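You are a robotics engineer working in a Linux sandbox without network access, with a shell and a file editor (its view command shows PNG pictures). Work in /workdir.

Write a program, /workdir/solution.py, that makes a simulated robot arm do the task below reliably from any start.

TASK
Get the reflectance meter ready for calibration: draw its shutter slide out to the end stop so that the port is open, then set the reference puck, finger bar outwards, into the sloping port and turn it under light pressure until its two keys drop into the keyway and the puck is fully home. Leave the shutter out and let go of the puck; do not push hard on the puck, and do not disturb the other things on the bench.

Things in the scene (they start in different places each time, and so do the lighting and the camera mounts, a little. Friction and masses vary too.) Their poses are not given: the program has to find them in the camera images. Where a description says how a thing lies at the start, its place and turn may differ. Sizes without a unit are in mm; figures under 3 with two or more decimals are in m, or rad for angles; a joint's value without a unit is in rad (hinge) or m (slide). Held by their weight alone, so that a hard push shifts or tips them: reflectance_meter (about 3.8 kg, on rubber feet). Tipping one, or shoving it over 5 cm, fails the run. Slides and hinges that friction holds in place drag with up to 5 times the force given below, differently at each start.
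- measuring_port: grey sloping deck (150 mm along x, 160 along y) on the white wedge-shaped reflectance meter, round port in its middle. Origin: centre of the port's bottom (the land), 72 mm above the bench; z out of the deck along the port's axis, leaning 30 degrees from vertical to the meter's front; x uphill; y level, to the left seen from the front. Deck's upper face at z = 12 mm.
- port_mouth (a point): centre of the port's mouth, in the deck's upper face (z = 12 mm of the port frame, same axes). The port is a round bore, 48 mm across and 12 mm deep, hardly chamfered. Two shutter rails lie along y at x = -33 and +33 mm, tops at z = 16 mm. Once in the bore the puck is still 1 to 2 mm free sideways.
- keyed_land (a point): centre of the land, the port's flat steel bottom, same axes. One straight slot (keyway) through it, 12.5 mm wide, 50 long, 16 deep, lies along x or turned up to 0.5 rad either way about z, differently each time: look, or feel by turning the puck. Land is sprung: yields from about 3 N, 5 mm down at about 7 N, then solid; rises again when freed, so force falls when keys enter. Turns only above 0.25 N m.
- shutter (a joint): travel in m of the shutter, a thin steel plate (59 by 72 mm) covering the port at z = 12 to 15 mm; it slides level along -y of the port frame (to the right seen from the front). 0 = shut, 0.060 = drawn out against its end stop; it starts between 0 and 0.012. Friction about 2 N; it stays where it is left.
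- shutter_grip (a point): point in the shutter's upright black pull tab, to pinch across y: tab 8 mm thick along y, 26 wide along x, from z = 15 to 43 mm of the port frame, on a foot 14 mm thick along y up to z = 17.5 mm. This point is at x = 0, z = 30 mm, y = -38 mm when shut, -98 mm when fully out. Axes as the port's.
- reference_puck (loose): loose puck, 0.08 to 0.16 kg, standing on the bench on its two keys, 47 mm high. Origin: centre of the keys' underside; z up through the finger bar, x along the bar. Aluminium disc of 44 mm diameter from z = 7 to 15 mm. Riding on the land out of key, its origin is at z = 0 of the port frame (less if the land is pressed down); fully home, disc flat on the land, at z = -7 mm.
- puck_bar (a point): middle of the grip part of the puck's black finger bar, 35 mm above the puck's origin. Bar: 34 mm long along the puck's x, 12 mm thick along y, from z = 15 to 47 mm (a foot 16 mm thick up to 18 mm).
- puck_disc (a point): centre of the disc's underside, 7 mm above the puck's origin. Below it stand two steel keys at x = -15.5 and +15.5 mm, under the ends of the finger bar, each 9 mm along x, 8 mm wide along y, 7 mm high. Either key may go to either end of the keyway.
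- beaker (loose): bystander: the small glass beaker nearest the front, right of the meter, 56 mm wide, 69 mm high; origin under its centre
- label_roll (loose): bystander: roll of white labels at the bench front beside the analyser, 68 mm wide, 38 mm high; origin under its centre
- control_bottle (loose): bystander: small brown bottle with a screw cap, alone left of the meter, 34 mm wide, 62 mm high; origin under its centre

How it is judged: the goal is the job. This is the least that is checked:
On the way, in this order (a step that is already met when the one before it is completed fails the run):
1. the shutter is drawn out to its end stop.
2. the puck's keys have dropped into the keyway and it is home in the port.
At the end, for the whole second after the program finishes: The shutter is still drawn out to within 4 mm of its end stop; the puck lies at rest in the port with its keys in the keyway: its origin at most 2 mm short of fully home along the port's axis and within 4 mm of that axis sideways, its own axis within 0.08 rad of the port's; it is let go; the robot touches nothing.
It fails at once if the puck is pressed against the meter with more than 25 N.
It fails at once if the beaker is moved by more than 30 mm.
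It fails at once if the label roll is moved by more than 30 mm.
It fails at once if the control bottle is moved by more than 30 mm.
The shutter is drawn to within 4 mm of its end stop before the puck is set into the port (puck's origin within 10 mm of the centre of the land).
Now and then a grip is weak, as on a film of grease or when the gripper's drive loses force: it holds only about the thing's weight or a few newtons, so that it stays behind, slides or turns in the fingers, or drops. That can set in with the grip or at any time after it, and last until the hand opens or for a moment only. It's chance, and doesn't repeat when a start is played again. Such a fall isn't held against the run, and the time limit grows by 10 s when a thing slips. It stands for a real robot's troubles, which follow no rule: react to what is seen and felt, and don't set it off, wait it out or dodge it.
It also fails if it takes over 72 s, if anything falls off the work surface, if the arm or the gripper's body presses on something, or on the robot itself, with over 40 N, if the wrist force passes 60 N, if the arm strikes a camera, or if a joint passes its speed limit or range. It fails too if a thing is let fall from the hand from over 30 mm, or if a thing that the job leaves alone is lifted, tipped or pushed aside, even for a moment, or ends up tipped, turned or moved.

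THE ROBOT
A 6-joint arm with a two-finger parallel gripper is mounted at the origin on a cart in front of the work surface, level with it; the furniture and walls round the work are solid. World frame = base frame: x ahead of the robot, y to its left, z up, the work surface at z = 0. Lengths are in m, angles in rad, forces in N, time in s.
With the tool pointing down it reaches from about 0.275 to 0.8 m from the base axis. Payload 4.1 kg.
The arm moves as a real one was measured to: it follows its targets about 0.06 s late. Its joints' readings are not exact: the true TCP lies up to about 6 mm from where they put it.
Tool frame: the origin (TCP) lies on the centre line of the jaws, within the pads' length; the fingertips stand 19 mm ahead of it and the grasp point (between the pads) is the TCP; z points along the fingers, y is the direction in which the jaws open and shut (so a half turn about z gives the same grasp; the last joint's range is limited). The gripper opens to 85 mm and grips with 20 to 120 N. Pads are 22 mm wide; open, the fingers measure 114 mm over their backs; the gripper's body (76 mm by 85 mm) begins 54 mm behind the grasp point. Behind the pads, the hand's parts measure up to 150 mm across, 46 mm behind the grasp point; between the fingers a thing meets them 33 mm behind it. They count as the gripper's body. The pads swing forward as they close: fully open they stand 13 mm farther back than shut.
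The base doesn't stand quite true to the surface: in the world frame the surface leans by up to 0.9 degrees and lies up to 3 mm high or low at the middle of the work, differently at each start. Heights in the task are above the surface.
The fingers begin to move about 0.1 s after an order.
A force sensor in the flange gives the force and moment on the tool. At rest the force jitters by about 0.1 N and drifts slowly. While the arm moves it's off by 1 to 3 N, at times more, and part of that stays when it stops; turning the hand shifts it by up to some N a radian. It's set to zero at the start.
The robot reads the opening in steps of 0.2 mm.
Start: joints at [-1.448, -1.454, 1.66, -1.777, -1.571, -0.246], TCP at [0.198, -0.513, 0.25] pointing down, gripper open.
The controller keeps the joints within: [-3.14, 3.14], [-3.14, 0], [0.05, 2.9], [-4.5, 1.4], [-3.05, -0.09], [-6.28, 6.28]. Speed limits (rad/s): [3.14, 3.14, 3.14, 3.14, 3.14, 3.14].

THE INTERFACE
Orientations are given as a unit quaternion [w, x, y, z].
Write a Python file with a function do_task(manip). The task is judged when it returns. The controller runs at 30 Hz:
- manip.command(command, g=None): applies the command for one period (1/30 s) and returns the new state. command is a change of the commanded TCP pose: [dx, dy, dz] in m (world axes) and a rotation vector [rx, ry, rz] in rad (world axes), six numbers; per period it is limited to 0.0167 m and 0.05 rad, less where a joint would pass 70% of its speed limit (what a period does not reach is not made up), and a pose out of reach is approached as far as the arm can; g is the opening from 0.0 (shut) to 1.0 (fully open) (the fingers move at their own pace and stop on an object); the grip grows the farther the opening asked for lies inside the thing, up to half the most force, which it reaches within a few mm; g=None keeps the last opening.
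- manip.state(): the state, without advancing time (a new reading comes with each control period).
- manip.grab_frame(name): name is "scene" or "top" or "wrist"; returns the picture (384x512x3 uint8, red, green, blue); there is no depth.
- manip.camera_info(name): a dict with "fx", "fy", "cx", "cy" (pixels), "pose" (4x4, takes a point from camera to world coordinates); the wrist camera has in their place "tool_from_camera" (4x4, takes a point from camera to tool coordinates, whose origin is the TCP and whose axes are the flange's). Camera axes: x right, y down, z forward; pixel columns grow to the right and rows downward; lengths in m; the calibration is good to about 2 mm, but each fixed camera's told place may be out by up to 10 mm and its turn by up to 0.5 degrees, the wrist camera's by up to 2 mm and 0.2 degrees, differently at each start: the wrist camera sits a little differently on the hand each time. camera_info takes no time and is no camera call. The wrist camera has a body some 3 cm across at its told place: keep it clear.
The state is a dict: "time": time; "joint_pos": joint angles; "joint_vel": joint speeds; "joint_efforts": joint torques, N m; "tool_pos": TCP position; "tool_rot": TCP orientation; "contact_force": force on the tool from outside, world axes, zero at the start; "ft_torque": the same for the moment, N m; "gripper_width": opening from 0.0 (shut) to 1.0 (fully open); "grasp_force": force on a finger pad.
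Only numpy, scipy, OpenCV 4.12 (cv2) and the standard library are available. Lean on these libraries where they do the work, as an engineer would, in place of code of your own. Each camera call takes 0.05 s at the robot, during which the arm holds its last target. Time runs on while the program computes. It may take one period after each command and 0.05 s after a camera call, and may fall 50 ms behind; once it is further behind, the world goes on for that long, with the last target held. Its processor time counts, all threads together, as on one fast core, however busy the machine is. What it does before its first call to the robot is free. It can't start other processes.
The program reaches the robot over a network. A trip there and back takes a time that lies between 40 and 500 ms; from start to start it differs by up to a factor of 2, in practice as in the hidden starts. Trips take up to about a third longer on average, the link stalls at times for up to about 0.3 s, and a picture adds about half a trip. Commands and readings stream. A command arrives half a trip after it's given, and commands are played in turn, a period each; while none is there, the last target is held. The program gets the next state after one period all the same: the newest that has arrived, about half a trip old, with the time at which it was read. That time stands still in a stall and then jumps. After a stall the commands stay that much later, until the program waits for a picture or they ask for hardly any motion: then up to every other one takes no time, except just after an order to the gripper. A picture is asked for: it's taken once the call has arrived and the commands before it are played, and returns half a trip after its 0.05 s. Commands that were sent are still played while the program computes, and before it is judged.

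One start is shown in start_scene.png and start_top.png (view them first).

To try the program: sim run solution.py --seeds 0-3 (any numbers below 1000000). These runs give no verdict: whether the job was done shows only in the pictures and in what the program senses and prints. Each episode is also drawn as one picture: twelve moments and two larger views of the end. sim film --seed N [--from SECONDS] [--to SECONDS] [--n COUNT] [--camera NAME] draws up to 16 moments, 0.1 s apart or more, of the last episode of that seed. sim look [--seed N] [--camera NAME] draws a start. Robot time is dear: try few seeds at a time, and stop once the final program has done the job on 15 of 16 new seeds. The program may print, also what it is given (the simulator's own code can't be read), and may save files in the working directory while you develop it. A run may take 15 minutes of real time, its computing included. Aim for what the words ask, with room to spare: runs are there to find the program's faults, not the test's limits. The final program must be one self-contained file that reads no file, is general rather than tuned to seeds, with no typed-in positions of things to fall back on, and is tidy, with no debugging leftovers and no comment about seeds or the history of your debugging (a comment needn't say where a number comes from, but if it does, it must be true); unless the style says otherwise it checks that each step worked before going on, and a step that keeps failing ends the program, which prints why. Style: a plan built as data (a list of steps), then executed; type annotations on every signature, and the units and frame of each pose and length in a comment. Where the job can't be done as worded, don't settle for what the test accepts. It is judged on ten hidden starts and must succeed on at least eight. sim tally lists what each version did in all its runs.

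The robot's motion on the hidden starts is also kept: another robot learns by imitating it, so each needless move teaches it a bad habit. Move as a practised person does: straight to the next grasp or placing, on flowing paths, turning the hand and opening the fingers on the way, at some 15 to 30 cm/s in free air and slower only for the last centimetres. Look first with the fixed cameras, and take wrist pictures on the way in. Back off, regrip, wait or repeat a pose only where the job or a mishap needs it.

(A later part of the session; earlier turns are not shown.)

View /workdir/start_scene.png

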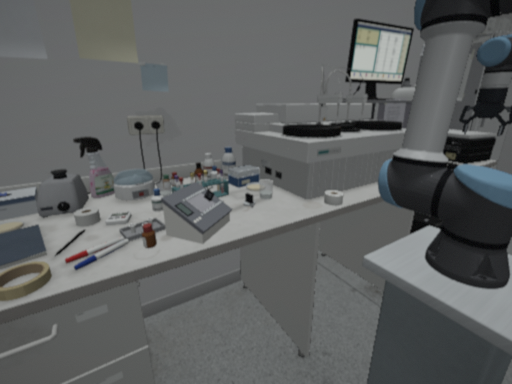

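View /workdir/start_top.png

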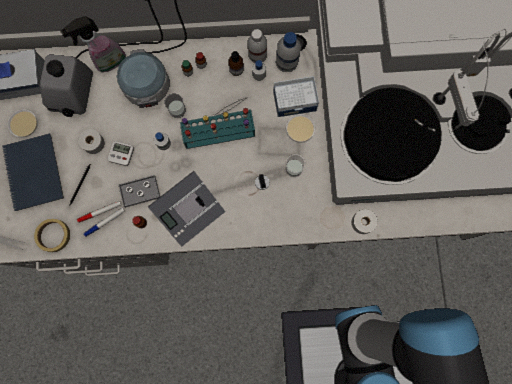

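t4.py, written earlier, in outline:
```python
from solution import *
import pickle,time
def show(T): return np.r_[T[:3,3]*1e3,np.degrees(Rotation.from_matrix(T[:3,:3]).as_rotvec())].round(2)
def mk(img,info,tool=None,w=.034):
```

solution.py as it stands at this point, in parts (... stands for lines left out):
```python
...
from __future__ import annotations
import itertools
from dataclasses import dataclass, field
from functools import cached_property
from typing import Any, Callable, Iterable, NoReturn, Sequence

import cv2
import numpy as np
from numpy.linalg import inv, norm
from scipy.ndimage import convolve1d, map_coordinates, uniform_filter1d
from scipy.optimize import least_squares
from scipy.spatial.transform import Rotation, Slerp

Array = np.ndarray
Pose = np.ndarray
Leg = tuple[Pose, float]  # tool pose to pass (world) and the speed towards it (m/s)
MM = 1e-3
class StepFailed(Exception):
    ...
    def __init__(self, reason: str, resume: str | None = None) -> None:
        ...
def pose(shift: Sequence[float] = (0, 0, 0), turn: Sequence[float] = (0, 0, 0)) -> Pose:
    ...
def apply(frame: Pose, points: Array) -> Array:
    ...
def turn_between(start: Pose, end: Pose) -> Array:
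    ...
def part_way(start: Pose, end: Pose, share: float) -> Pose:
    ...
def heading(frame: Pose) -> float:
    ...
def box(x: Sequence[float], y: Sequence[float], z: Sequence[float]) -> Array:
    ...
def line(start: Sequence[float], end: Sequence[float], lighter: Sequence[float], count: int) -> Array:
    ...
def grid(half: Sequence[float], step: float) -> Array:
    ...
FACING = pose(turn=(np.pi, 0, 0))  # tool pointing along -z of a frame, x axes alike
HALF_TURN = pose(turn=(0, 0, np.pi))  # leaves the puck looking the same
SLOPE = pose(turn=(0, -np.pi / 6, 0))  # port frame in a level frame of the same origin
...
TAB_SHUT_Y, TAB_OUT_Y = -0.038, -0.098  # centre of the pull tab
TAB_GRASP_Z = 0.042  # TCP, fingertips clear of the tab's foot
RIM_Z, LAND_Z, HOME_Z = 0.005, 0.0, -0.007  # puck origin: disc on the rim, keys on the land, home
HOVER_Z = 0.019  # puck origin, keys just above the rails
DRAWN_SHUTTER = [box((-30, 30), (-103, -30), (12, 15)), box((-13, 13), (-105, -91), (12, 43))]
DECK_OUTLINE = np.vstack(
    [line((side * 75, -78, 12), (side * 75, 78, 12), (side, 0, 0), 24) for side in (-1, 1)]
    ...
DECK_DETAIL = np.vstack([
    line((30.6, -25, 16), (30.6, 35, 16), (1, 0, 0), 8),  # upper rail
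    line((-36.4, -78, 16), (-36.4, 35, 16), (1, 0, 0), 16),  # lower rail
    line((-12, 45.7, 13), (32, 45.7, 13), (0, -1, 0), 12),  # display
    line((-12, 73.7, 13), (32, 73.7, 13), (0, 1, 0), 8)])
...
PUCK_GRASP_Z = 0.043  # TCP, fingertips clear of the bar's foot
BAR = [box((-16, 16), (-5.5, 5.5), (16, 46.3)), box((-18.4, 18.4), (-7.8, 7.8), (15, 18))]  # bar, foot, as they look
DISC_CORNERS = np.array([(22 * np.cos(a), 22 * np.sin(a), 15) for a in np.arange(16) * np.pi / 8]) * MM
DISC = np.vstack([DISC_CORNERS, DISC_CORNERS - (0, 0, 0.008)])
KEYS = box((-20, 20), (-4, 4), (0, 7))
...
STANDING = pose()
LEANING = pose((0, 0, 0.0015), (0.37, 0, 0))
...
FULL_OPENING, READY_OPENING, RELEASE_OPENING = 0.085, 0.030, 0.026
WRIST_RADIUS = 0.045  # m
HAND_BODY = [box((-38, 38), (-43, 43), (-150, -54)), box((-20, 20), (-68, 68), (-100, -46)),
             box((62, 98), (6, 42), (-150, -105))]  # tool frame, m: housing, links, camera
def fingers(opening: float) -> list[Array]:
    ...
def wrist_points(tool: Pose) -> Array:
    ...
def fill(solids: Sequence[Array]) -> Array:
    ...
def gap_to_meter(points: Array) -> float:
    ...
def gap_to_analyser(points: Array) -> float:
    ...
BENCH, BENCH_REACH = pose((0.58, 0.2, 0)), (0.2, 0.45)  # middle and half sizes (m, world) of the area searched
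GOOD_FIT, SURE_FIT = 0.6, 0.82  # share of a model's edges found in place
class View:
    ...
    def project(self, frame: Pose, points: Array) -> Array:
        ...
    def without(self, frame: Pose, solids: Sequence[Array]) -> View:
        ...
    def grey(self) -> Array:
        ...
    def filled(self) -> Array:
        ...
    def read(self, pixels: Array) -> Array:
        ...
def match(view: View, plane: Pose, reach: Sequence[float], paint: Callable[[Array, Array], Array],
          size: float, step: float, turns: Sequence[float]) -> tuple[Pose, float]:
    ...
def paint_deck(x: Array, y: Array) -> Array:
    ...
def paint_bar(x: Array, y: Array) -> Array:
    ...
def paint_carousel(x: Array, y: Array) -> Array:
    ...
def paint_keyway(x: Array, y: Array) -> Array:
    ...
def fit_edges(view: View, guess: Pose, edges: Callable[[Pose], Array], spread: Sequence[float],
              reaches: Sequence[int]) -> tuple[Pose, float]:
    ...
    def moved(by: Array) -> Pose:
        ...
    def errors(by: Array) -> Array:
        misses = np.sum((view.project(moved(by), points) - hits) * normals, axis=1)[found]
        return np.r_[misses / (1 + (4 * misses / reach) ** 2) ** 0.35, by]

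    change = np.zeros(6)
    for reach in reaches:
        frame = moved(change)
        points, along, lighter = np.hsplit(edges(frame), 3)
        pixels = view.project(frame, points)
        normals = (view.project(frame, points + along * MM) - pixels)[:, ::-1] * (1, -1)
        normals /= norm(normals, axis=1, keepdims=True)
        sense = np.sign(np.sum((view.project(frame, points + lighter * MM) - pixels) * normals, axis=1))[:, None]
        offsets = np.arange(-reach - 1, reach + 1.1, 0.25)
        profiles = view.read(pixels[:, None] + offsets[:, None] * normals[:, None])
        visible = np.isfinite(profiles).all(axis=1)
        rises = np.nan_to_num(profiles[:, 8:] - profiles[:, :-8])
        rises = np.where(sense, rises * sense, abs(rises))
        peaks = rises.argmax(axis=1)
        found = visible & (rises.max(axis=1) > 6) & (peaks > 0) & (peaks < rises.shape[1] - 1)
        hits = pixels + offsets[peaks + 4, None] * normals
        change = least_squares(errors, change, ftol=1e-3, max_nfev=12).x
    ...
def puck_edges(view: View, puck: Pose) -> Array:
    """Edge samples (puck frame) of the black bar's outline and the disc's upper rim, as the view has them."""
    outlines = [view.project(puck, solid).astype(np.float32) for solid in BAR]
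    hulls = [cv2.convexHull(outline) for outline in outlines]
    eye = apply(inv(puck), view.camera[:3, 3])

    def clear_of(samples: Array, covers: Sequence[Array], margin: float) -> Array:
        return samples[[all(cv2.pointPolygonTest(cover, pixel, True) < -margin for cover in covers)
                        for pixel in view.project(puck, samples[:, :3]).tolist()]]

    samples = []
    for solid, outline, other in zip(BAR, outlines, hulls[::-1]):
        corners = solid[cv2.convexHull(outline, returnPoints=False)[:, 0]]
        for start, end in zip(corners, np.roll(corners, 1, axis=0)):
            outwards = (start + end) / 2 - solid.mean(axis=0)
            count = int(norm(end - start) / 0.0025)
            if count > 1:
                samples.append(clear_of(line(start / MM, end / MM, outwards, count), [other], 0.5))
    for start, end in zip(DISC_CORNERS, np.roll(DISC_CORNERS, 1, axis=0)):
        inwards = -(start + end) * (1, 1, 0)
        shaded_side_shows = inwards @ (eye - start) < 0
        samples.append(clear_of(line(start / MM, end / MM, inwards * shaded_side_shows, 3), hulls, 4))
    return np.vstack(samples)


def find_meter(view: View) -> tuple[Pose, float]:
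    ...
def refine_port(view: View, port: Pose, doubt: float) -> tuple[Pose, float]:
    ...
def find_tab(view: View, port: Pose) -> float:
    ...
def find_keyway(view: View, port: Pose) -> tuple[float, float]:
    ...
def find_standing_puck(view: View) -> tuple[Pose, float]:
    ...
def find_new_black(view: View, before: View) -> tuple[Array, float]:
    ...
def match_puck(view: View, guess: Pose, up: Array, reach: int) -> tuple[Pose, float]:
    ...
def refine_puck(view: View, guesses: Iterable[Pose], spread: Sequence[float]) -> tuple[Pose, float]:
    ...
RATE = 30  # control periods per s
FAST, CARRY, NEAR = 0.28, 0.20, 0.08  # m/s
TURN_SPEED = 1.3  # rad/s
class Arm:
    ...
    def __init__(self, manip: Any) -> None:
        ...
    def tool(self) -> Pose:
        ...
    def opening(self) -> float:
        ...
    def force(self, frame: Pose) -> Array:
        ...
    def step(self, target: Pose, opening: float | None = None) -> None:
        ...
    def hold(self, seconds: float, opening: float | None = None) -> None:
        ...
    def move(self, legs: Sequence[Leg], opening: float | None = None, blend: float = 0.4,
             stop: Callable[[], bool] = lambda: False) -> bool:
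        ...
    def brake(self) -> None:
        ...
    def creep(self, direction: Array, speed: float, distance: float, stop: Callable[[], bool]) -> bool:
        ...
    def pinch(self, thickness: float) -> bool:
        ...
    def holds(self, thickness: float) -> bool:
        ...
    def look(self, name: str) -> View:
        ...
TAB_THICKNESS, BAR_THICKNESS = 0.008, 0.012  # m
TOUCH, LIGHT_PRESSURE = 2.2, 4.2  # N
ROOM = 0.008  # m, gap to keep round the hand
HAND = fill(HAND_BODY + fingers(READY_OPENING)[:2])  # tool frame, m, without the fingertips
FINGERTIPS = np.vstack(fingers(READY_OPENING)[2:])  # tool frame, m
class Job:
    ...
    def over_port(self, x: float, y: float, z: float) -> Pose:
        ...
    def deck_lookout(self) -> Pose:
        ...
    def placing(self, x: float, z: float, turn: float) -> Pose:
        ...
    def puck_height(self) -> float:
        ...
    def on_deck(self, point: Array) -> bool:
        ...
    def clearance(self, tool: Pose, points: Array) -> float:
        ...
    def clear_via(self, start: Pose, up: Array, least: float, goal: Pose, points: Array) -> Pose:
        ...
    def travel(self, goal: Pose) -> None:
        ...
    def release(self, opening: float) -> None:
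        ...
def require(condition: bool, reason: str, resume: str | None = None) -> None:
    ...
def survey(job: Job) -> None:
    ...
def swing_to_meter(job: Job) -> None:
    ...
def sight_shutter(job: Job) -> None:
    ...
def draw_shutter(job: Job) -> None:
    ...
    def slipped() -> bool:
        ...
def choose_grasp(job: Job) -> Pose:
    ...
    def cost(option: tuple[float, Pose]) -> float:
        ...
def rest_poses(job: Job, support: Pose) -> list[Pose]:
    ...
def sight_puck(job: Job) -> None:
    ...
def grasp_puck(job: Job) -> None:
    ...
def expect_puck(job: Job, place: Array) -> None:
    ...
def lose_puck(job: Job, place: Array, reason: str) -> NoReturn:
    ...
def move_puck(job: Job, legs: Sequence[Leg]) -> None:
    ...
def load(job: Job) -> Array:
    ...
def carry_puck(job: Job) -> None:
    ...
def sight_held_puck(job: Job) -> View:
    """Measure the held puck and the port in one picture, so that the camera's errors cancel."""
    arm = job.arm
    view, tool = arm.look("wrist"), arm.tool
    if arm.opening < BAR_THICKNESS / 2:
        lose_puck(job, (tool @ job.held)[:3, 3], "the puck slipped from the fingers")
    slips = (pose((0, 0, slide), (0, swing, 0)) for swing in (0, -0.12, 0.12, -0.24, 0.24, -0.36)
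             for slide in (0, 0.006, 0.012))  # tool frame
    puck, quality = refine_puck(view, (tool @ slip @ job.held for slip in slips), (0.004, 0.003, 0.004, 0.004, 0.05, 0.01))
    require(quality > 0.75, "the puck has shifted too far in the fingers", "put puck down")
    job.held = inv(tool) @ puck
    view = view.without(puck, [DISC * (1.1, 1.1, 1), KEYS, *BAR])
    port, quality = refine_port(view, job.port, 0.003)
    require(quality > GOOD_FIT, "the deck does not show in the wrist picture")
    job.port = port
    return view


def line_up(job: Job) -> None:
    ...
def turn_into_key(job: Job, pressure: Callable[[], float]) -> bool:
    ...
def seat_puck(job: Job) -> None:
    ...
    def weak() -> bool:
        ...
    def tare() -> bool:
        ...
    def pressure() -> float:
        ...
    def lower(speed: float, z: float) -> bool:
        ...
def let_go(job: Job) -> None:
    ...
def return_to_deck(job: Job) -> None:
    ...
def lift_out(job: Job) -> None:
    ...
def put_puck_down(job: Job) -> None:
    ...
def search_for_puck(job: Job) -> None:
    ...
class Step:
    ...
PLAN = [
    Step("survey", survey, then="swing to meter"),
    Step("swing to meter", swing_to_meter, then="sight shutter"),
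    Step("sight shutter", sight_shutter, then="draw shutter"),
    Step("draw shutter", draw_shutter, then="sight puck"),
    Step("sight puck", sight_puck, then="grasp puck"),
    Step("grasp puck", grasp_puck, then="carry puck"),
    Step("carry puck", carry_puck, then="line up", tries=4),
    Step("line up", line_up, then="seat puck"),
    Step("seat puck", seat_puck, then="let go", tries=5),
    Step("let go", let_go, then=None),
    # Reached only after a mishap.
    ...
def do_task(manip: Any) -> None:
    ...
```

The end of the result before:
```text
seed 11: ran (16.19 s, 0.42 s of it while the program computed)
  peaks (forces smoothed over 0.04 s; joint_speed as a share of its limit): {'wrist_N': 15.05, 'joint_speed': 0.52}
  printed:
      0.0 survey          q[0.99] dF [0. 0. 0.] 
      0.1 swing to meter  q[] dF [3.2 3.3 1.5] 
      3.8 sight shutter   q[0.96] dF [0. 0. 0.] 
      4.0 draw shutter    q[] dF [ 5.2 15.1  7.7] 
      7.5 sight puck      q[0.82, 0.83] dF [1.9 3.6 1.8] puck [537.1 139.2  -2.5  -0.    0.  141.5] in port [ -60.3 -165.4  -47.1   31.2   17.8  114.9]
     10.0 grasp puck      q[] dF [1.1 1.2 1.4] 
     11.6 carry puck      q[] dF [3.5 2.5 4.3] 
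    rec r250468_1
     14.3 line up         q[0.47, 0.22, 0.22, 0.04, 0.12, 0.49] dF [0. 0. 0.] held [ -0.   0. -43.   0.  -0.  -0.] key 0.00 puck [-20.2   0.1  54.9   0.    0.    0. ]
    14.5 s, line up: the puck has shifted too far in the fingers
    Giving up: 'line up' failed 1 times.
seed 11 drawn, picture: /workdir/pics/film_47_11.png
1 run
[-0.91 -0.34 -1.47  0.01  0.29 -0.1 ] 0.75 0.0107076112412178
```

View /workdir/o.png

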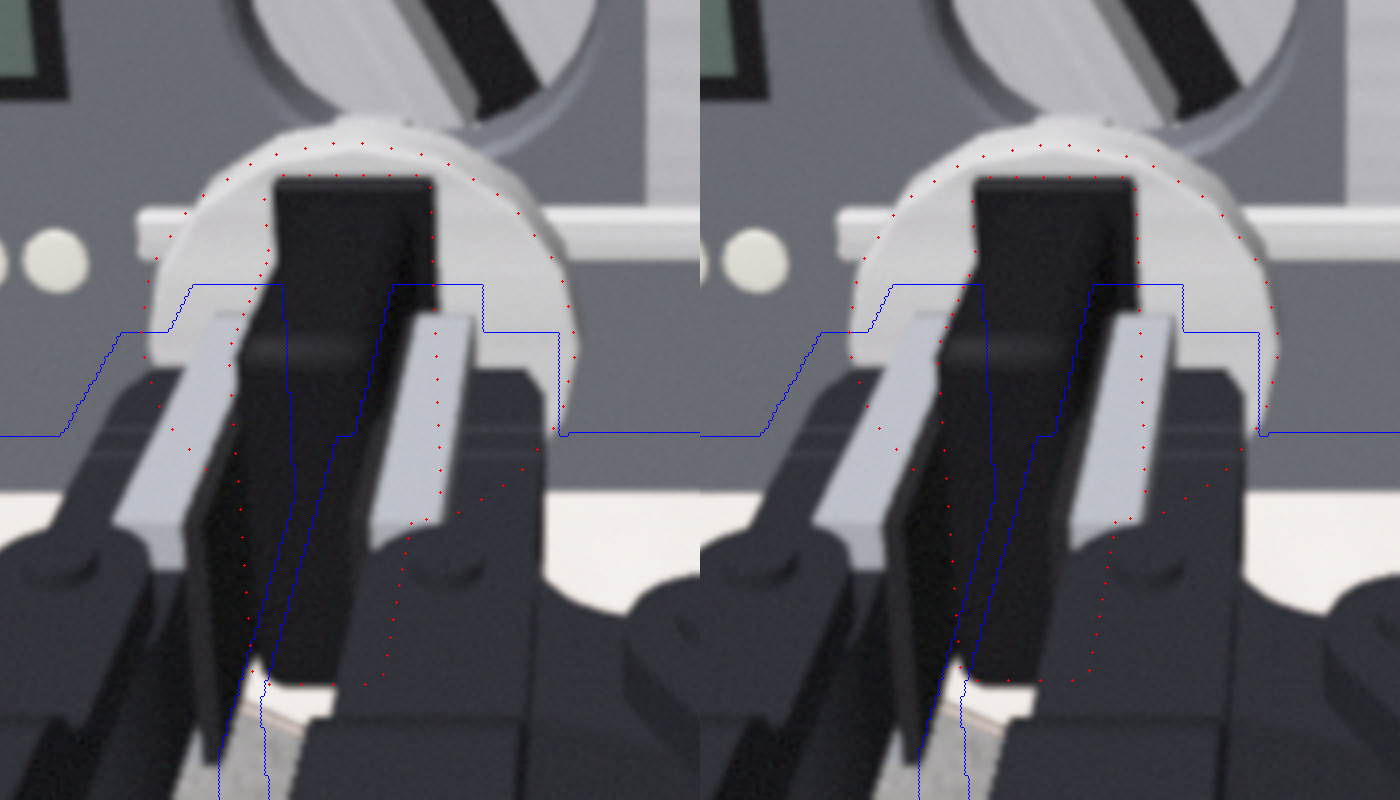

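```bash
cd /workdir; python - <<'E'
s=open('solution.py').read()
a=s.index("        peaks = rises.argmax"); b=s.index("        change = least_squares")
s=s[:a]+'''        crests = (rises > 5) & (rises == maximum_filter1d(rises, 9, axis=1)) & (abs(offsets[4:-4]) < reach)
        peaks = (crests * np.sqrt(abs(rises)) * np.exp(-1.5 * (offsets[4:-4] / reach) ** 2)).argmax(axis=1)
        found = visible & crests.any(axis=1)
        hits = pixels + offsets[peaks + 4, None] * normals
'''+s[b:]
s=s.replace("map_coordinates, uniform","map_coordinates, maximum_filter1d, uniform")
a=s.index("        inwards = -(start + end)"); b=s.index("    return np.vstack(samples)")
s=s[:a]+'''        inwards = -(start + end) * (1, 1, 0)
        side_shows = inwards @ (eye - start) < 0
        samples.append(clear_of(line(start / MM, end / MM, inwards * side_shows, 2), hulls, 4))
        if side_shows:
            samples.append(clear_of(line(start / MM - (0, 0, 8), end / MM - (0, 0, 8), (0, 0, 0), 2), hulls, 4))
'''+s[b:]
s=s.replace("the disc's upper rim","the disc's rims")
open('solution.py','w').write(s)
E
cat > t9.py <<'E'
from t4 import *
import glob
rng=np.random.default_rng(0)
class A: pass
def V(x): return View(x['img'],x['lens'],x['cam'],np.zeros((384,512),np.uint8)).without(x['tool'],fingers(x['w']))
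for f in sorted(glob.glob('d/r*.pkl')):
    R=pickle.load(open(f,'rb'))
    for x in R['views'][3:5]:
        if not .009<x['w']<.013: continue
        v=V(x); sp=(0.004, 0.003, 0.004, 0.004, 0.05, 0.01); G=x['tool']@x['held']
        p,q=refine_puck(v,[G],sp); out=[]
        H=inv(x['tool'])@p
        for sw,sl in ((0,.004),(0,.010),(-.1,.002),(.17,.005),(-.3,.008),(.6,0),(0,.03)):
            H0=inv(pose((0,0,sl),(0,sw,0)))@H
            slips=(pose((0,0,a),(0,b,0)) for b in (0,-.12,.12,-.24,.24,-.36) for a in (0,.006,.012))
            p2,q2=refine_puck(v,(x['tool']@s@H0 for s in slips),sp); e=inv(p)@p2; out.append('%.2f/%.1f/%.1f/%2.0f'%(q2,norm(apply(e,[0,0,.007])[:2])*1e3,e[2,3]*1e3,show(e)[4]))
        Q,qq=refine_port(v.without(p,[DISC*(1.1,1.1,1),KEYS,*BAR]),x['port'],.003)
        print(f[2:11],show(FACING@H)[[0,1,2,4]],round(q,2),round(qq,2),*out)
E
python t9.py; python t7.py | tail -12
```

```text
r248967_0 [ -0.51   0.36 -42.39   1.52] 0.88 0.82 0.88/0.3/1.4/ 1 0.88/0.3/1.4/ 1 0.86/0.2/-0.2/-1 0.86/0.5/2.6/ 2 0.86/0.7/2.2/ 1 0.50/8.7/-12.5/17 0.26/1.6/16.9/21
r248967_0 [  0.07   0.35 -41.35   1.09] 0.95 0.76 0.95/0.2/1.0/ 1 0.95/0.2/1.0/ 1 0.88/0.3/-0.0/-1 0.85/0.9/-0.2/ 4 0.93/0.4/1.5/ 1 0.40/8.2/-11.5/16 0.24/1.7/24.1/21
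r248967_1 [ -0.6    0.39 -42.8    1.66] 0.9 0.82 0.93/0.4/1.3/ 0 0.93/0.4/1.3/ 0 0.86/0.5/0.3/-2 0.88/0.5/2.1/ 1 0.91/0.5/1.3/-0 0.51/8.4/-10.4/20 0.24/1.5/15.6/14
r248967_1 [ -0.14   0.44 -41.99   1.21] 0.93 0.75 0.95/0.2/0.8/ 1 0.95/0.2/0.8/ 1 0.86/0.4/0.2/-2 0.83/1.0/-0.4/ 4 0.93/0.5/1.2/-0 0.60/9.2/-12.2/19 0.26/1.5/19.3/21
r250468_1 [ -1.23  -0.26 -44.47   1.16] 0.81 1.0 0.84/0.1/-0.2/-0 0.84/0.1/-0.2/-0 0.83/0.3/-0.1/-2 0.83/0.6/-1.1/ 1 0.83/0.5/1.1/-0 0.54/9.3/-12.3/20 0.41/1.1/14.4/17
r258760_0 [ 20.67  -0.17 -41.9  -28.66] 0.82 0.99 0.84/0.8/-0.7/ 0 0.82/0.4/0.3/-0 0.85/0.0/-0.2/-0 0.84/0.4/-0.2/ 0 0.82/0.0/0.0/-0 0.36/16.8/-5.7/21 0.59/1.8/6.7/11
r258760_0 [ 20.4   -0.1  -42.31 -28.35] 0.87 0.73 0.89/0.0/0.0/ 0 0.89/0.0/0.0/ 0 0.89/0.3/0.1/-1 0.85/1.2/-0.1/ 3 0.89/0.5/0.1/-1 0.44/10.1/4.9/21 0.55/2.8/7.1/10
r258760_1 [ -0.45  -0.02 -45.86   0.33] 0.87 0.82 0.85/0.1/0.5/ 0 0.85/0.1/0.5/ 0 0.83/0.5/-0.5/-3 0.84/1.4/-0.3/ 5 0.89/0.4/0.7/-0 0.40/23.4/1.6/50 0.29/1.4/16.9/22
r258760_1 [ -0.75   0.02 -45.87   1.07] 0.91 0.82 0.93/0.1/0.8/ 1 0.93/0.1/0.8/ 1 0.85/0.7/-0.0/-3 0.89/0.8/-0.0/ 3 0.91/0.4/1.0/-0 0.48/20.3/1.8/50 0.26/1.5/17.5/14
r265793_0 [  0.19   0.95 -42.32   1.36] 0.84 0.95 0.84/0.1/1.0/ 1 0.84/0.1/1.0/ 1 0.84/0.4/-0.5/ 1 0.83/0.2/0.9/ 2 0.82/0.3/0.5/ 2 0.48/19.5/5.0/51 0.29/3.2/18.6/-6
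r265793_0 [  0.31   0.93 -42.03   1.15] 0.91 0.85 0.93/0.4/1.3/ 1 0.93/0.4/1.3/ 1 0.91/0.5/0.5/-1 0.89/0.6/-0.2/ 3 0.96/0.6/1.5/-0 0.48/8.6/-11.9/17 0.27/1.3/18.8/21
r271138_0 [ -0.08   0.92 -43.56   0.66] 0.8 0.89 0.81/0.6/-1.7/-0 0.80/0.2/-0.3/ 0 0.83/0.2/-1.3/-2 0.83/0.2/-0.4/-1 0.82/0.1/-0.3/-1 0.45/9.7/-12.7/19 0.29/3.4/18.6/-6
r271138_0 [ -0.11   0.98 -43.73   0.54] 0.91 0.95 0.89/0.2/1.0/ 1 0.89/0.2/1.0/ 1 0.87/0.3/-0.1/-1 0.84/0.8/0.2/ 4 0.89/0.4/0.9/-0 0.52/9.3/-11.6/20 0.29/3.6/19.2/-6
r271829_0 [ -1.12  -0.37 -45.2    2.06] 0.85 0.98 0.89/0.4/-0.8/ 0 0.89/0.4/-0.8/ 0 0.82/0.2/-0.6/-2 0.84/0.3/0.5/ 2 0.85/0.4/1.0/-0 0.55/8.6/-10.1/23 0.24/2.8/17.5/-14
r271829_0 [ -0.83  -0.24 -45.71   0.66] 0.93 0.95 0.93/0.1/0.5/ 0 0.93/0.1/0.5/ 0 0.96/0.2/-0.1/-1 0.86/0.8/-0.2/ 3 0.96/0.5/1.2/-0 0.59/9.7/-12.4/20 0.26/3.4/16.5/-12
r279448_0 [ -0.49  -0.17 -42.7    1.42] 0.93 0.97 0.90/0.4/1.3/ 0 0.90/0.4/1.3/ 0 0.93/0.2/1.1/ 1 0.90/0.4/2.0/ 2 0.88/0.6/1.6/-0 0.47/9.0/-11.2/20 0.24/1.3/14.9/13
r279448_0 [  0.16  -0.19 -41.9    0.63] 0.95 0.92 0.95/0.2/1.0/ 1 0.95/0.2/1.0/ 1 0.91/0.4/0.2/-1 0.90/0.5/0.2/ 3 0.95/0.4/1.2/-0 0.38/9.3/-12.4/19 0.26/1.5/15.8/13
r286550_0 [  7.25  -0.13 -40.    -7.47] 0.94 0.99 0.94/0.2/0.8/ 1 0.94/0.2/0.8/ 1 0.94/0.4/0.4/-1 0.85/0.2/1.0/ 3 0.92/0.4/0.9/ 0 0.40/12.4/-11.3/23 0.51/0.7/12.7/24
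r286550_0 [  7.78  -0.21 -39.66  -8.59] 0.85 0.97 0.88/0.1/0.5/ 1 0.88/0.1/0.5/ 1 0.83/0.6/0.0/-2 0.90/0.0/0.9/ 2 0.88/0.3/0.5/-0 0.45/13.2/-8.4/30 0.48/0.5/12.6/25
r286920_0 [  0.28   1.72 -42.38   0.45] 0.8 0.94 0.84/0.0/-0.0/ 0 0.84/0.0/-0.0/ 0 0.82/0.2/-0.4/ 0 0.85/0.4/1.6/ 1 0.85/0.2/1.2/ 1 0.49/9.3/-12.2/17 0.46/2.8/17.0/ 7
r286920_0 [  0.09   1.68 -41.88   1.28] 0.93 0.97 0.93/0.2/0.9/ 1 0.93/0.2/0.9/ 1 0.91/0.5/0.6/-1 0.88/0.7/-0.4/ 3 0.93/0.4/1.3/ 0 0.48/14.0/-7.6/30 0.31/1.6/16.4/14
r295759_0 [ -0.46   0.35 -42.32   2.2 ] 0.92 0.9 0.88/0.4/1.6/ 1 0.88/0.4/1.6/ 1 0.86/0.4/1.6/ 1 0.88/0.6/3.0/ 2 0.88/0.9/2.4/-0 0.52/18.7/6.7/50 0.27/3.6/17.3/-13
r295759_0 [  0.4    0.37 -42.19   0.31] 0.93 0.82 0.91/0.3/1.3/ 1 0.91/0.3/1.3/ 1 0.86/0.6/-0.1/-2 0.90/0.6/2.3/ 1 0.93/0.5/1.4/ 0 0.51/9.7/-11.8/21 0.38/3.2/19.2/10
r296404_0 [ -2.62  -0.75 -46.73   2.82] 0.82 0.97 0.83/0.1/0.6/ 1 0.83/0.1/0.6/ 1 0.86/0.1/0.1/ 1 0.84/0.1/0.6/ 1 0.84/0.2/0.9/ 2 0.46/7.9/-9.8/16 0.19/1.7/15.4/ 7
r296404_0 [ -2.92  -0.68 -47.15   3.  ] 0.93 0.95 0.93/0.1/1.1/ 2 0.93/0.1/1.1/ 2 0.84/0.3/0.3/-1 0.91/0.2/0.9/ 2 0.93/0.4/1.3/ 0 0.26/9.7/-9.7/18 0.25/1.6/14.4/17
r298040_0 [ -0.06   1.59 -43.7    0.98] 0.83 1.0 0.87/0.2/0.8/ 0 0.87/0.2/0.8/ 0 0.87/0.2/0.1/ 1 0.84/1.2/-0.4/ 4 0.88/0.4/0.3/ 2 0.42/9.0/-10.6/18 0.29/1.5/16.8/21
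r298040_0 [ -0.25   1.67 -44.11   1.09] 0.91 0.84 0.91/0.1/0.6/ 0 0.91/0.1/0.6/ 0 0.91/0.3/0.3/-1 0.93/0.8/-0.4/ 3 0.91/0.6/1.4/-0 0.36/21.7/-0.3/51 0.32/1.5/17.3/21
r298040_1 [ 14.08   1.58 -41.13 -18.37] 0.89 1.0 0.87/0.4/-0.1/ 1 0.87/0.4/-0.1/ 1 0.84/0.5/-0.1/-2 0.83/2.1/-0.5/ 4 0.84/1.1/0.3/-2 0.41/12.9/-7.5/19 0.37/1.4/10.9/21
r298040_1 [ 13.78   1.68 -41.64 -18.09] 0.95 0.72 0.93/0.1/0.2/ 0 0.93/0.1/0.2/ 0 0.95/0.4/0.1/-1 0.89/0.8/0.4/ 3 0.89/1.1/0.6/-2 0.45/7.2/4.6/18 0.40/1.7/11.2/20
r248967 [-4.2 -2.8  0.2 -0.1 -0.   2.1] 0.95 0.97 0.03 [-4.2 -2.9 -0.3 -0.4 -0.3  2.2] 0.95 0.98 0.08 | end [ 2.2  0.4 -4.4 -1.   0.6] 0.28
r250468 [-5.6  2.1 -0.1 -0.   0.  -8.1] 0.16 0.04 0.07 [-28.2 -11.1   3.1  21.   25.5 101. ] 0.17 0.12 0.25 | end [-2.  0. -7.  0. -0.] 0.0
r258760 [ 6.8  1.6 -0.4 -0.1 -0.  -3.2] 0.9 0.85 0.03 [ 6.6  1.5 -1.4 -0.5  0.1 -3.1] 0.9 0.85 0.09 | end [-2.5 -0.2 -7.3  0.1 -0.1] 0.86
r265793 [ 3.1 -3.3 -1.1 -0.  -0.   1.8] 0.95 0.97 0.03 [ 3.  -3.3 -2.2 -0.2 -0.6  1.8] 0.95 0.97 0.09 | end [-2.8  0.1 -6.8  0.4 -0.5] 0.91
r271138 [ 1.2  5.2  0.4  0.1 -0.   5.6] 0.92 0.95 0.03 [ 1.4  5.3  0.9  0.5 -0.2  5.5] 0.88 0.94 0.09 | end [-2.2 -0.6 -7.1 -0.1 -0.7] 0.91
r271829 [ 2.6 -4.3  0.5  0.  -0.  -2. ] 0.92 0.89 0.03 [ 2.7 -4.3  1.2  0.2  0.2 -2. ] 0.92 0.87 0.09 | end [-2.2 -0.5 -7.2 -0.1 -0.4] 0.88
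r279448 [-1.4 -4.7  1.3  0.  -0.1  2.4] 0.93 0.86 0.03 [-1.1 -4.6  1.   0.1 -1.4  2.4] 0.93 0.87 0.09 | end [-2.9  0.3 -7.6  0.5 -0.3] 0.91
r286550 [ 0.6  7.   0.8  0.  -0.  -4.7] 0.9 0.93 0.03 [ 0.8  7.1  1.1  0.1 -0.5 -4.7] 0.9 0.94 0.09 | end [-2.8  0.1 -7.7  0.3 -0.4] 0.88
r286920 [ 5.8  1.  -2.3  0.  -0.   6.3] 0.94 0.97 0.03 [ 5.6  1.2 -4.3 -0.1 -1.   6.4] 0.91 0.98 0.09 | end [-2.2 -0.1 -7.4  0.3 -0.5] 0.89
r295759 [-4.  -2.9 -0.3  0.  -0.   5.2] 0.92 0.92 0.03 [-3.8 -2.8 -1.   0.1 -1.   5.2] 0.92 0.91 0.09 | end [-2.8  0.1 -7.3  0.4 -0.3] 0.86
r296404 [ 1.7  3.7  0.1 -0.1 -0.   4. ] 0.93 0.9 0.02 [ 1.4  3.5 -2.7 -1.1 -1.2  4.2] 0.92 0.91 0.09 | end [-2.1 -0.3 -7.1  0.  -0.6] 0.84
r298040 [ 0.1 -3.4  0.4  0.1  0.  -0.3] 0.93 0.91 0.03 [ 0.3 -3.2  1.4  0.6  0.5 -0.4] 0.93 0.93 0.09 | end [-3.   0.2 -7.8  0.5 -0.6] 0.94
```

```bash
cd /workdir; sed -i 's/(0.004, 0.003, 0.004, 0.004, 0.05, 0.01))/(0.004, 0.003, 0.004, 0.004, 0.025, 0.01))/; s/require(quality > 0.75, "the puck has shifted/require(quality > 0.68, "the puck has shifted/' solution.py
cat > inj.txt <<'E'

_fk=find_keyway; ST=dict(mode=None,n=0,done=False)
def _mode():
    return MODES.get(int(JOB[0].arm.manip.camera_info('top')['pose'][0,3]*1e6),('',))
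def find_keyway(v,p):
    a,s=_fk(v,p); m=_mode()
    return (a+m[1],s) if m[0]=='key' else (a,s)
_s2=Arm.step
def _s3(self,target,opening=None):
    m=_mode(); cur=CUR[0]
    if m[0]=='drop' and not ST['done'] and cur==m[1]:
        ST['n']+=1
        if ST['n']==m[2]: print('inject at',self.state['time'],self.tool[:3,3]*1e3)
        if ST['n']>=m[2]: opening=m[4] if ST['n']<m[2]+m[3] else 0.0
        if ST['n']>=m[2]+m[3]: ST['done']=True
    _s2(self,target,opening)
Arm.step=_s3
CUR=[None]
def _w2(st):
    def f(job):
        JOB[0]=job; CUR[0]=st.name; m=_mode()
        if m[0]=='fail' and m[1]==st.name and not ST['done']: ST['done']=True; raise StepFailed('injected',m[2])
        return st.action(job)
    return Step(st.name,f,st.then,st.tries)
PLAN=[_w2(s) for s in PLAN]
E
cat > inj.sh <<'E'
# usage: inj.sh seeds 'modes by seed'
python - "$2" > m.txt <<'P'
import sys
ids={int(l.split()[1][:-1]):int(l.split()[-1]) for l in open('ids.txt')}
print('MODES=',{ids[k]:v for k,v in eval(sys.argv[1]).items()})
P
cat solution.py wrap.txt m.txt inj.txt > dev.py; sim run dev.py --seeds $1 | grep -vE ' survey|swing to|printed' | cut -c1-200
E
sh inj.sh 3,6,9,11 "{3:('key',0.3),6:('drop','carry puck',3,6,.016),9:('drop','carry puck',16,6,.016),11:('fail','line up','put puck down')}"
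```

```text
seed 3: ran (22.98 s, 0.25 s of it while the program computed)
  peaks (forces smoothed over 0.04 s; joint_speed as a share of its limit): {'wrist_N': 16.03, 'joint_speed': 0.44}
      4.3 sight shutter   q[0.87] dF [0. 0. 0.] 
      4.5 draw shutter    q[] dF [ 4.3 16.   7.2] 
      8.5 sight puck      q[0.78, 0.78, 0.79] dF [ 1.5 17.9  2.5] puck [492.  220.8  -1.6  -0.1  -0.1  47.3] in port [-195.8 -109.9   28.4    3.8   30.    12.4]
      9.9 grasp puck      q[] dF [1.3 1.4 2.3] 
     11.6 carry puck      q[] dF [2.5 1.5 4.7] 
     13.2 line up         q[0.8, 0.85, 0.78] dF [1.1 1.7 1.6] held [ -0.1   0.2 -46.3  -0.   -0.3  -0.1] key -0.20 puck [ -0.3   0.   20.   -0.    0.  -11.4]
     14.3 seat puck       q[0.94, 0.81, 0.96, 0.77] dF [1.1 1.  4.8] held [ -0.    0.2 -45.5   0.    0.1  -0.4] key -0.38 puck [ -0.    0.3  -8.2  -0.    0.4 -21.9]
    Puck at [-2.4  0.3 -7.3] mm in the port frame, shutter drawn 60.0 mm.
     20.2 let go          q[0.91] dF [2.6 1.5 4.3] puck [583.7 415.7  63.9  15.  -27.3   9.6] in port [ -2.4   0.3  -7.3  -0.1  -0.4 -25.1]
    Done: the shutter is out and the puck is home.
    rec r264837_0
seed 6: ran (26.72 s, 0.21 s of it while the program computed)
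  peaks (forces smoothed over 0.04 s; joint_speed as a share of its limit): {'wrist_N': 15.48, 'joint_speed': 0.5}
      4.1 sight shutter   q[0.98] dF [0. 0. 0.] 
      4.5 draw shutter    q[] dF [ 4.  16.3  7.9] 
      8.0 sight puck      q[0.83] dF [1.6 4.9 2.1] puck [483.8 203.3   1.4   0.1  -0.  112.4] in port [-136.8 -118.5   -7.8   21.4   24.2   80.3]
     10.1 grasp puck      q[] dF [2.  1.8 2.8] 
    inject at 11.6833 [483.93 203.32  44.52]
    rec r279448_1
     11.6 carry puck      q[] dF [1.9 0.7 3.1] 
    12.6 s, carry puck: the puck slipped from the fingers
     12.6 sight puck      q[0.84] dF [1.6 4.8 1.9] puck [482.4 203.6   5.8   1.8   1.8 112.7] in port [-135.5 -117.6   -3.5   23.5   25.4   80.2]
     14.7 grasp puck      q[] dF [1.5 6.3 2.2] 
     17.5 carry puck      q[] dF [3.6 4.8 5.2] 
     19.4 line up         q[0.83, 0.97] dF [1.4 0.8 2.4] held [ -0.7  -0.5 -46.7   0.    0.7  -0.1] key 0.12 puck [-1.3 -0.  24.6  0.   0.1  6.4]
     20.6 seat puck       q[0.94, 0.95] dF [0.7 0.5 3.4] held [ -0.9  -0.5 -46.9   0.    1.   -0.2] key 0.12 puck [-0.1  0.  -8.7  0.   0.   6.9]
    Puck at [-2.9 -0.5 -8.3] mm in the port frame, shutter drawn 60.0 mm.
     24.0 let go          q[0.88] dF [2.  1.2 4.1] puck [526.3 364.   67.2   6.9 -29.4  33.8] in port [-2.9 -0.5 -8.3  0.4 -0.3  4.3]
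    Done: the shutter is out and the puck is home.
seed 9: ran (34.48 s, 0.57 s of it while the program computed)
  peaks (forces smoothed over 0.04 s; joint_speed as a share of its limit): {'wrist_N': 16.94, 'joint_speed': 0.7}
      4.3 sight shutter   q[0.96] dF [0. 0. 0.] 
      4.5 draw shutter    q[] dF [ 3.6 17.1  4.9] 
      7.9 sight puck      q[0.87] dF [2.3 2.3 1.3] puck [529.1 219.5   0.3   0.    0.   67.7] in port [-142.  -175.3   -2.2    8.1   28.9   28.8]
      9.4 grasp puck      q[] dF [1.3 1.  2.2] 
    inject at 11.4833 [528.86 219.59  73.41]
    rec r271829_1
     11.0 carry puck      q[] dF [3.1 2.6 4.4] 
    12.3 s, carry puck: the puck slipped from the fingers
     12.3 sight puck      q[0.91] dF [1.3 1.8 1.8] puck [537.1 294.6   0.3  -1.2  -1.3  76.5] in port [ -96.1 -121.1  -27.9    9.    27.6   37.8]
     13.6 grasp puck      q[] dF [2.  1.2 4.6] 
     15.9 carry puck      q[] dF [2.7 1.2 5. ] 
     17.4 line up         q[0.06, 0.15, 0.27, 0.12, 0.16, 0.04] dF [0. 0. 0.] held [-21.5  -0.  -37.2   0.   30.   -0. ] key 0.00 puck [-20.8  -2.4  54.7   0.2   0.7   0.8]
    17.7 s, line up: the puck has shifted too far in the fingers
     17.7 put puck down   q[] dF [ 3.8  2.8 13.1] 
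     22.4 sight puck      q[0.43, 0.87] dF [1.5 1.8 1.9] puck [519.9 195.9   0.4   0.4   0.9  66.7] in port [-161.  -188.2    8.5    8.5   29.6   27.7]
     23.7 grasp puck      q[] dF [1.8 1.5 1.7] 
     25.7 carry puck      q[] dF [2.8 2.  4.8] 
     27.5 line up         q[0.89, 0.98] dF [1.7 0.8 1.2] held [ -0.9  -0.4 -45.6   0.    0.9  -0.1] key -0.22 puck [ -0.1  -0.1  19.4  -0.   -0.  -12.6]
     28.5 seat puck       q[0.91, 0.95] dF [0.5 0.5 2.9] held [ -0.7  -0.3 -45.4   0.    0.8  -0.3] key -0.22 puck [  0.1  -0.   -8.6  -0.   -0.  -12.6]
    Puck at [-2.3 -0.6 -7.5] mm in the port frame, shutter drawn 60.0 mm.
     31.8 let go          q[0.84] dF [2.5 1.2 3.5] puck [518.6 434.   63.2  12.3 -27.7  25.6] in port [ -2.3  -0.6  -7.5  -0.2  -0.6 -12. ]
    Done: the shutter is out and the puck is home.
seed 11: ran (51.67 s, 1.64 s of it while the program computed)
  peaks (forces smoothed over 0.04 s; joint_speed as a share of its limit): {'wrist_N': 17.53, 'joint_speed': 0.52}
      3.8 sight shutter   q[0.96] dF [0. 0. 0.] 
      4.0 draw shutter    q[] dF [ 5.3 15.1  7.4] 
      7.5 sight puck      q[0.88] dF [2.  3.6 1.9] puck [536.9 139.4  -1.8  -0.    0.  141.2] in port [ -60.  -165.1  -46.5   31.1   17.9  114.7]
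     10.0 grasp puck      q[] dF [1.8 0.9 1.6] 
     11.6 carry puck      q[] dF [3.4 3.2 4. ] 
    14.3 s, line up: injected
     14.3 put puck down   q[] dF [ 7.   3.2 18.5] 
     20.2 sight puck      q[0.92] dF [1.9 3.  1.6] puck [534.6 138.   -3.1  -0.6   1.5 141.5] in port [ -62.9 -165.5  -46.3   30.9   19.2  115.2]
     22.7 grasp puck      q[] dF [2.3 4.4 3.5] 
     26.0 carry puck      q[] dF [2.6 3.6 3.1] 
    rec r250468_2
     28.7 line up         q[0.25, 0.25, 0.24, 0.21, 0.53, 0.54] dF [0. 0. 0.] held [  0.  -0. -43.   0.   0.  -0.] key 0.00 puck [-20.2   0.1  54.9   0.    0.    0. ]
    28.9 s, line up: the puck has shifted too far in the fingers
     28.9 put puck down   q[] dF [2.  3.9 2.6] 
     35.2 sight puck      q[0.93] dF [2.1 3.5 2. ] puck [535.3 136.8  -2.8  -0.5   1.9 141.6] in port [ -62.7 -166.9  -46.1   31.1   19.5  115.3]
     37.7 grasp puck      q[] dF [2.4 4.  3. ] 
     40.9 carry puck      q[] dF [2.4 3.4 2.8] 
     43.6 line up         q[0.25, 0.24, 0.17, 0.38, 0.58, 1.0] dF [1.1 1.7 1.9] held [ -2.8  -0.4 -43.5   0.    0.6  -0.2] key 0.46 puck [-0.3  0.  19.5  0.   0.  26.3]
     45.1 seat puck       q[0.37, 0.25, 0.04, 0.25, 0.23, 0.99] dF [1.1 0.4 3.6] held [ -3.1  -0.2 -44.4   0.    0.6  -0.2] key 0.46 puck [-0.2  0.1 -8.4  0.   0.  26.4]
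    Puck at [-2.3  0.  -7.3] mm in the port frame, shutter drawn 59.5 mm.
     48.7 let go          q[0.78, 0.78, 0.78, 0.78, 0.79, 0.78] dF [1.9 0.8 3.8] puck [500.7 303.3  60.2  -1.3 -31.8  48.4] in port [-2.3  0.  -7.3  0.3 -0.9 26.1]
    Done: the shutter is out and the puck is home.
seed 3 drawn, picture: /workdir/pics/film_51_3.png
seed 6 drawn, picture: /workdir/pics/film_51_6.png
seed 9 drawn, picture: /workdir/pics/film_51_9.png
seed 11 drawn, picture: /workdir/pics/film_51_11.png
4 run
```

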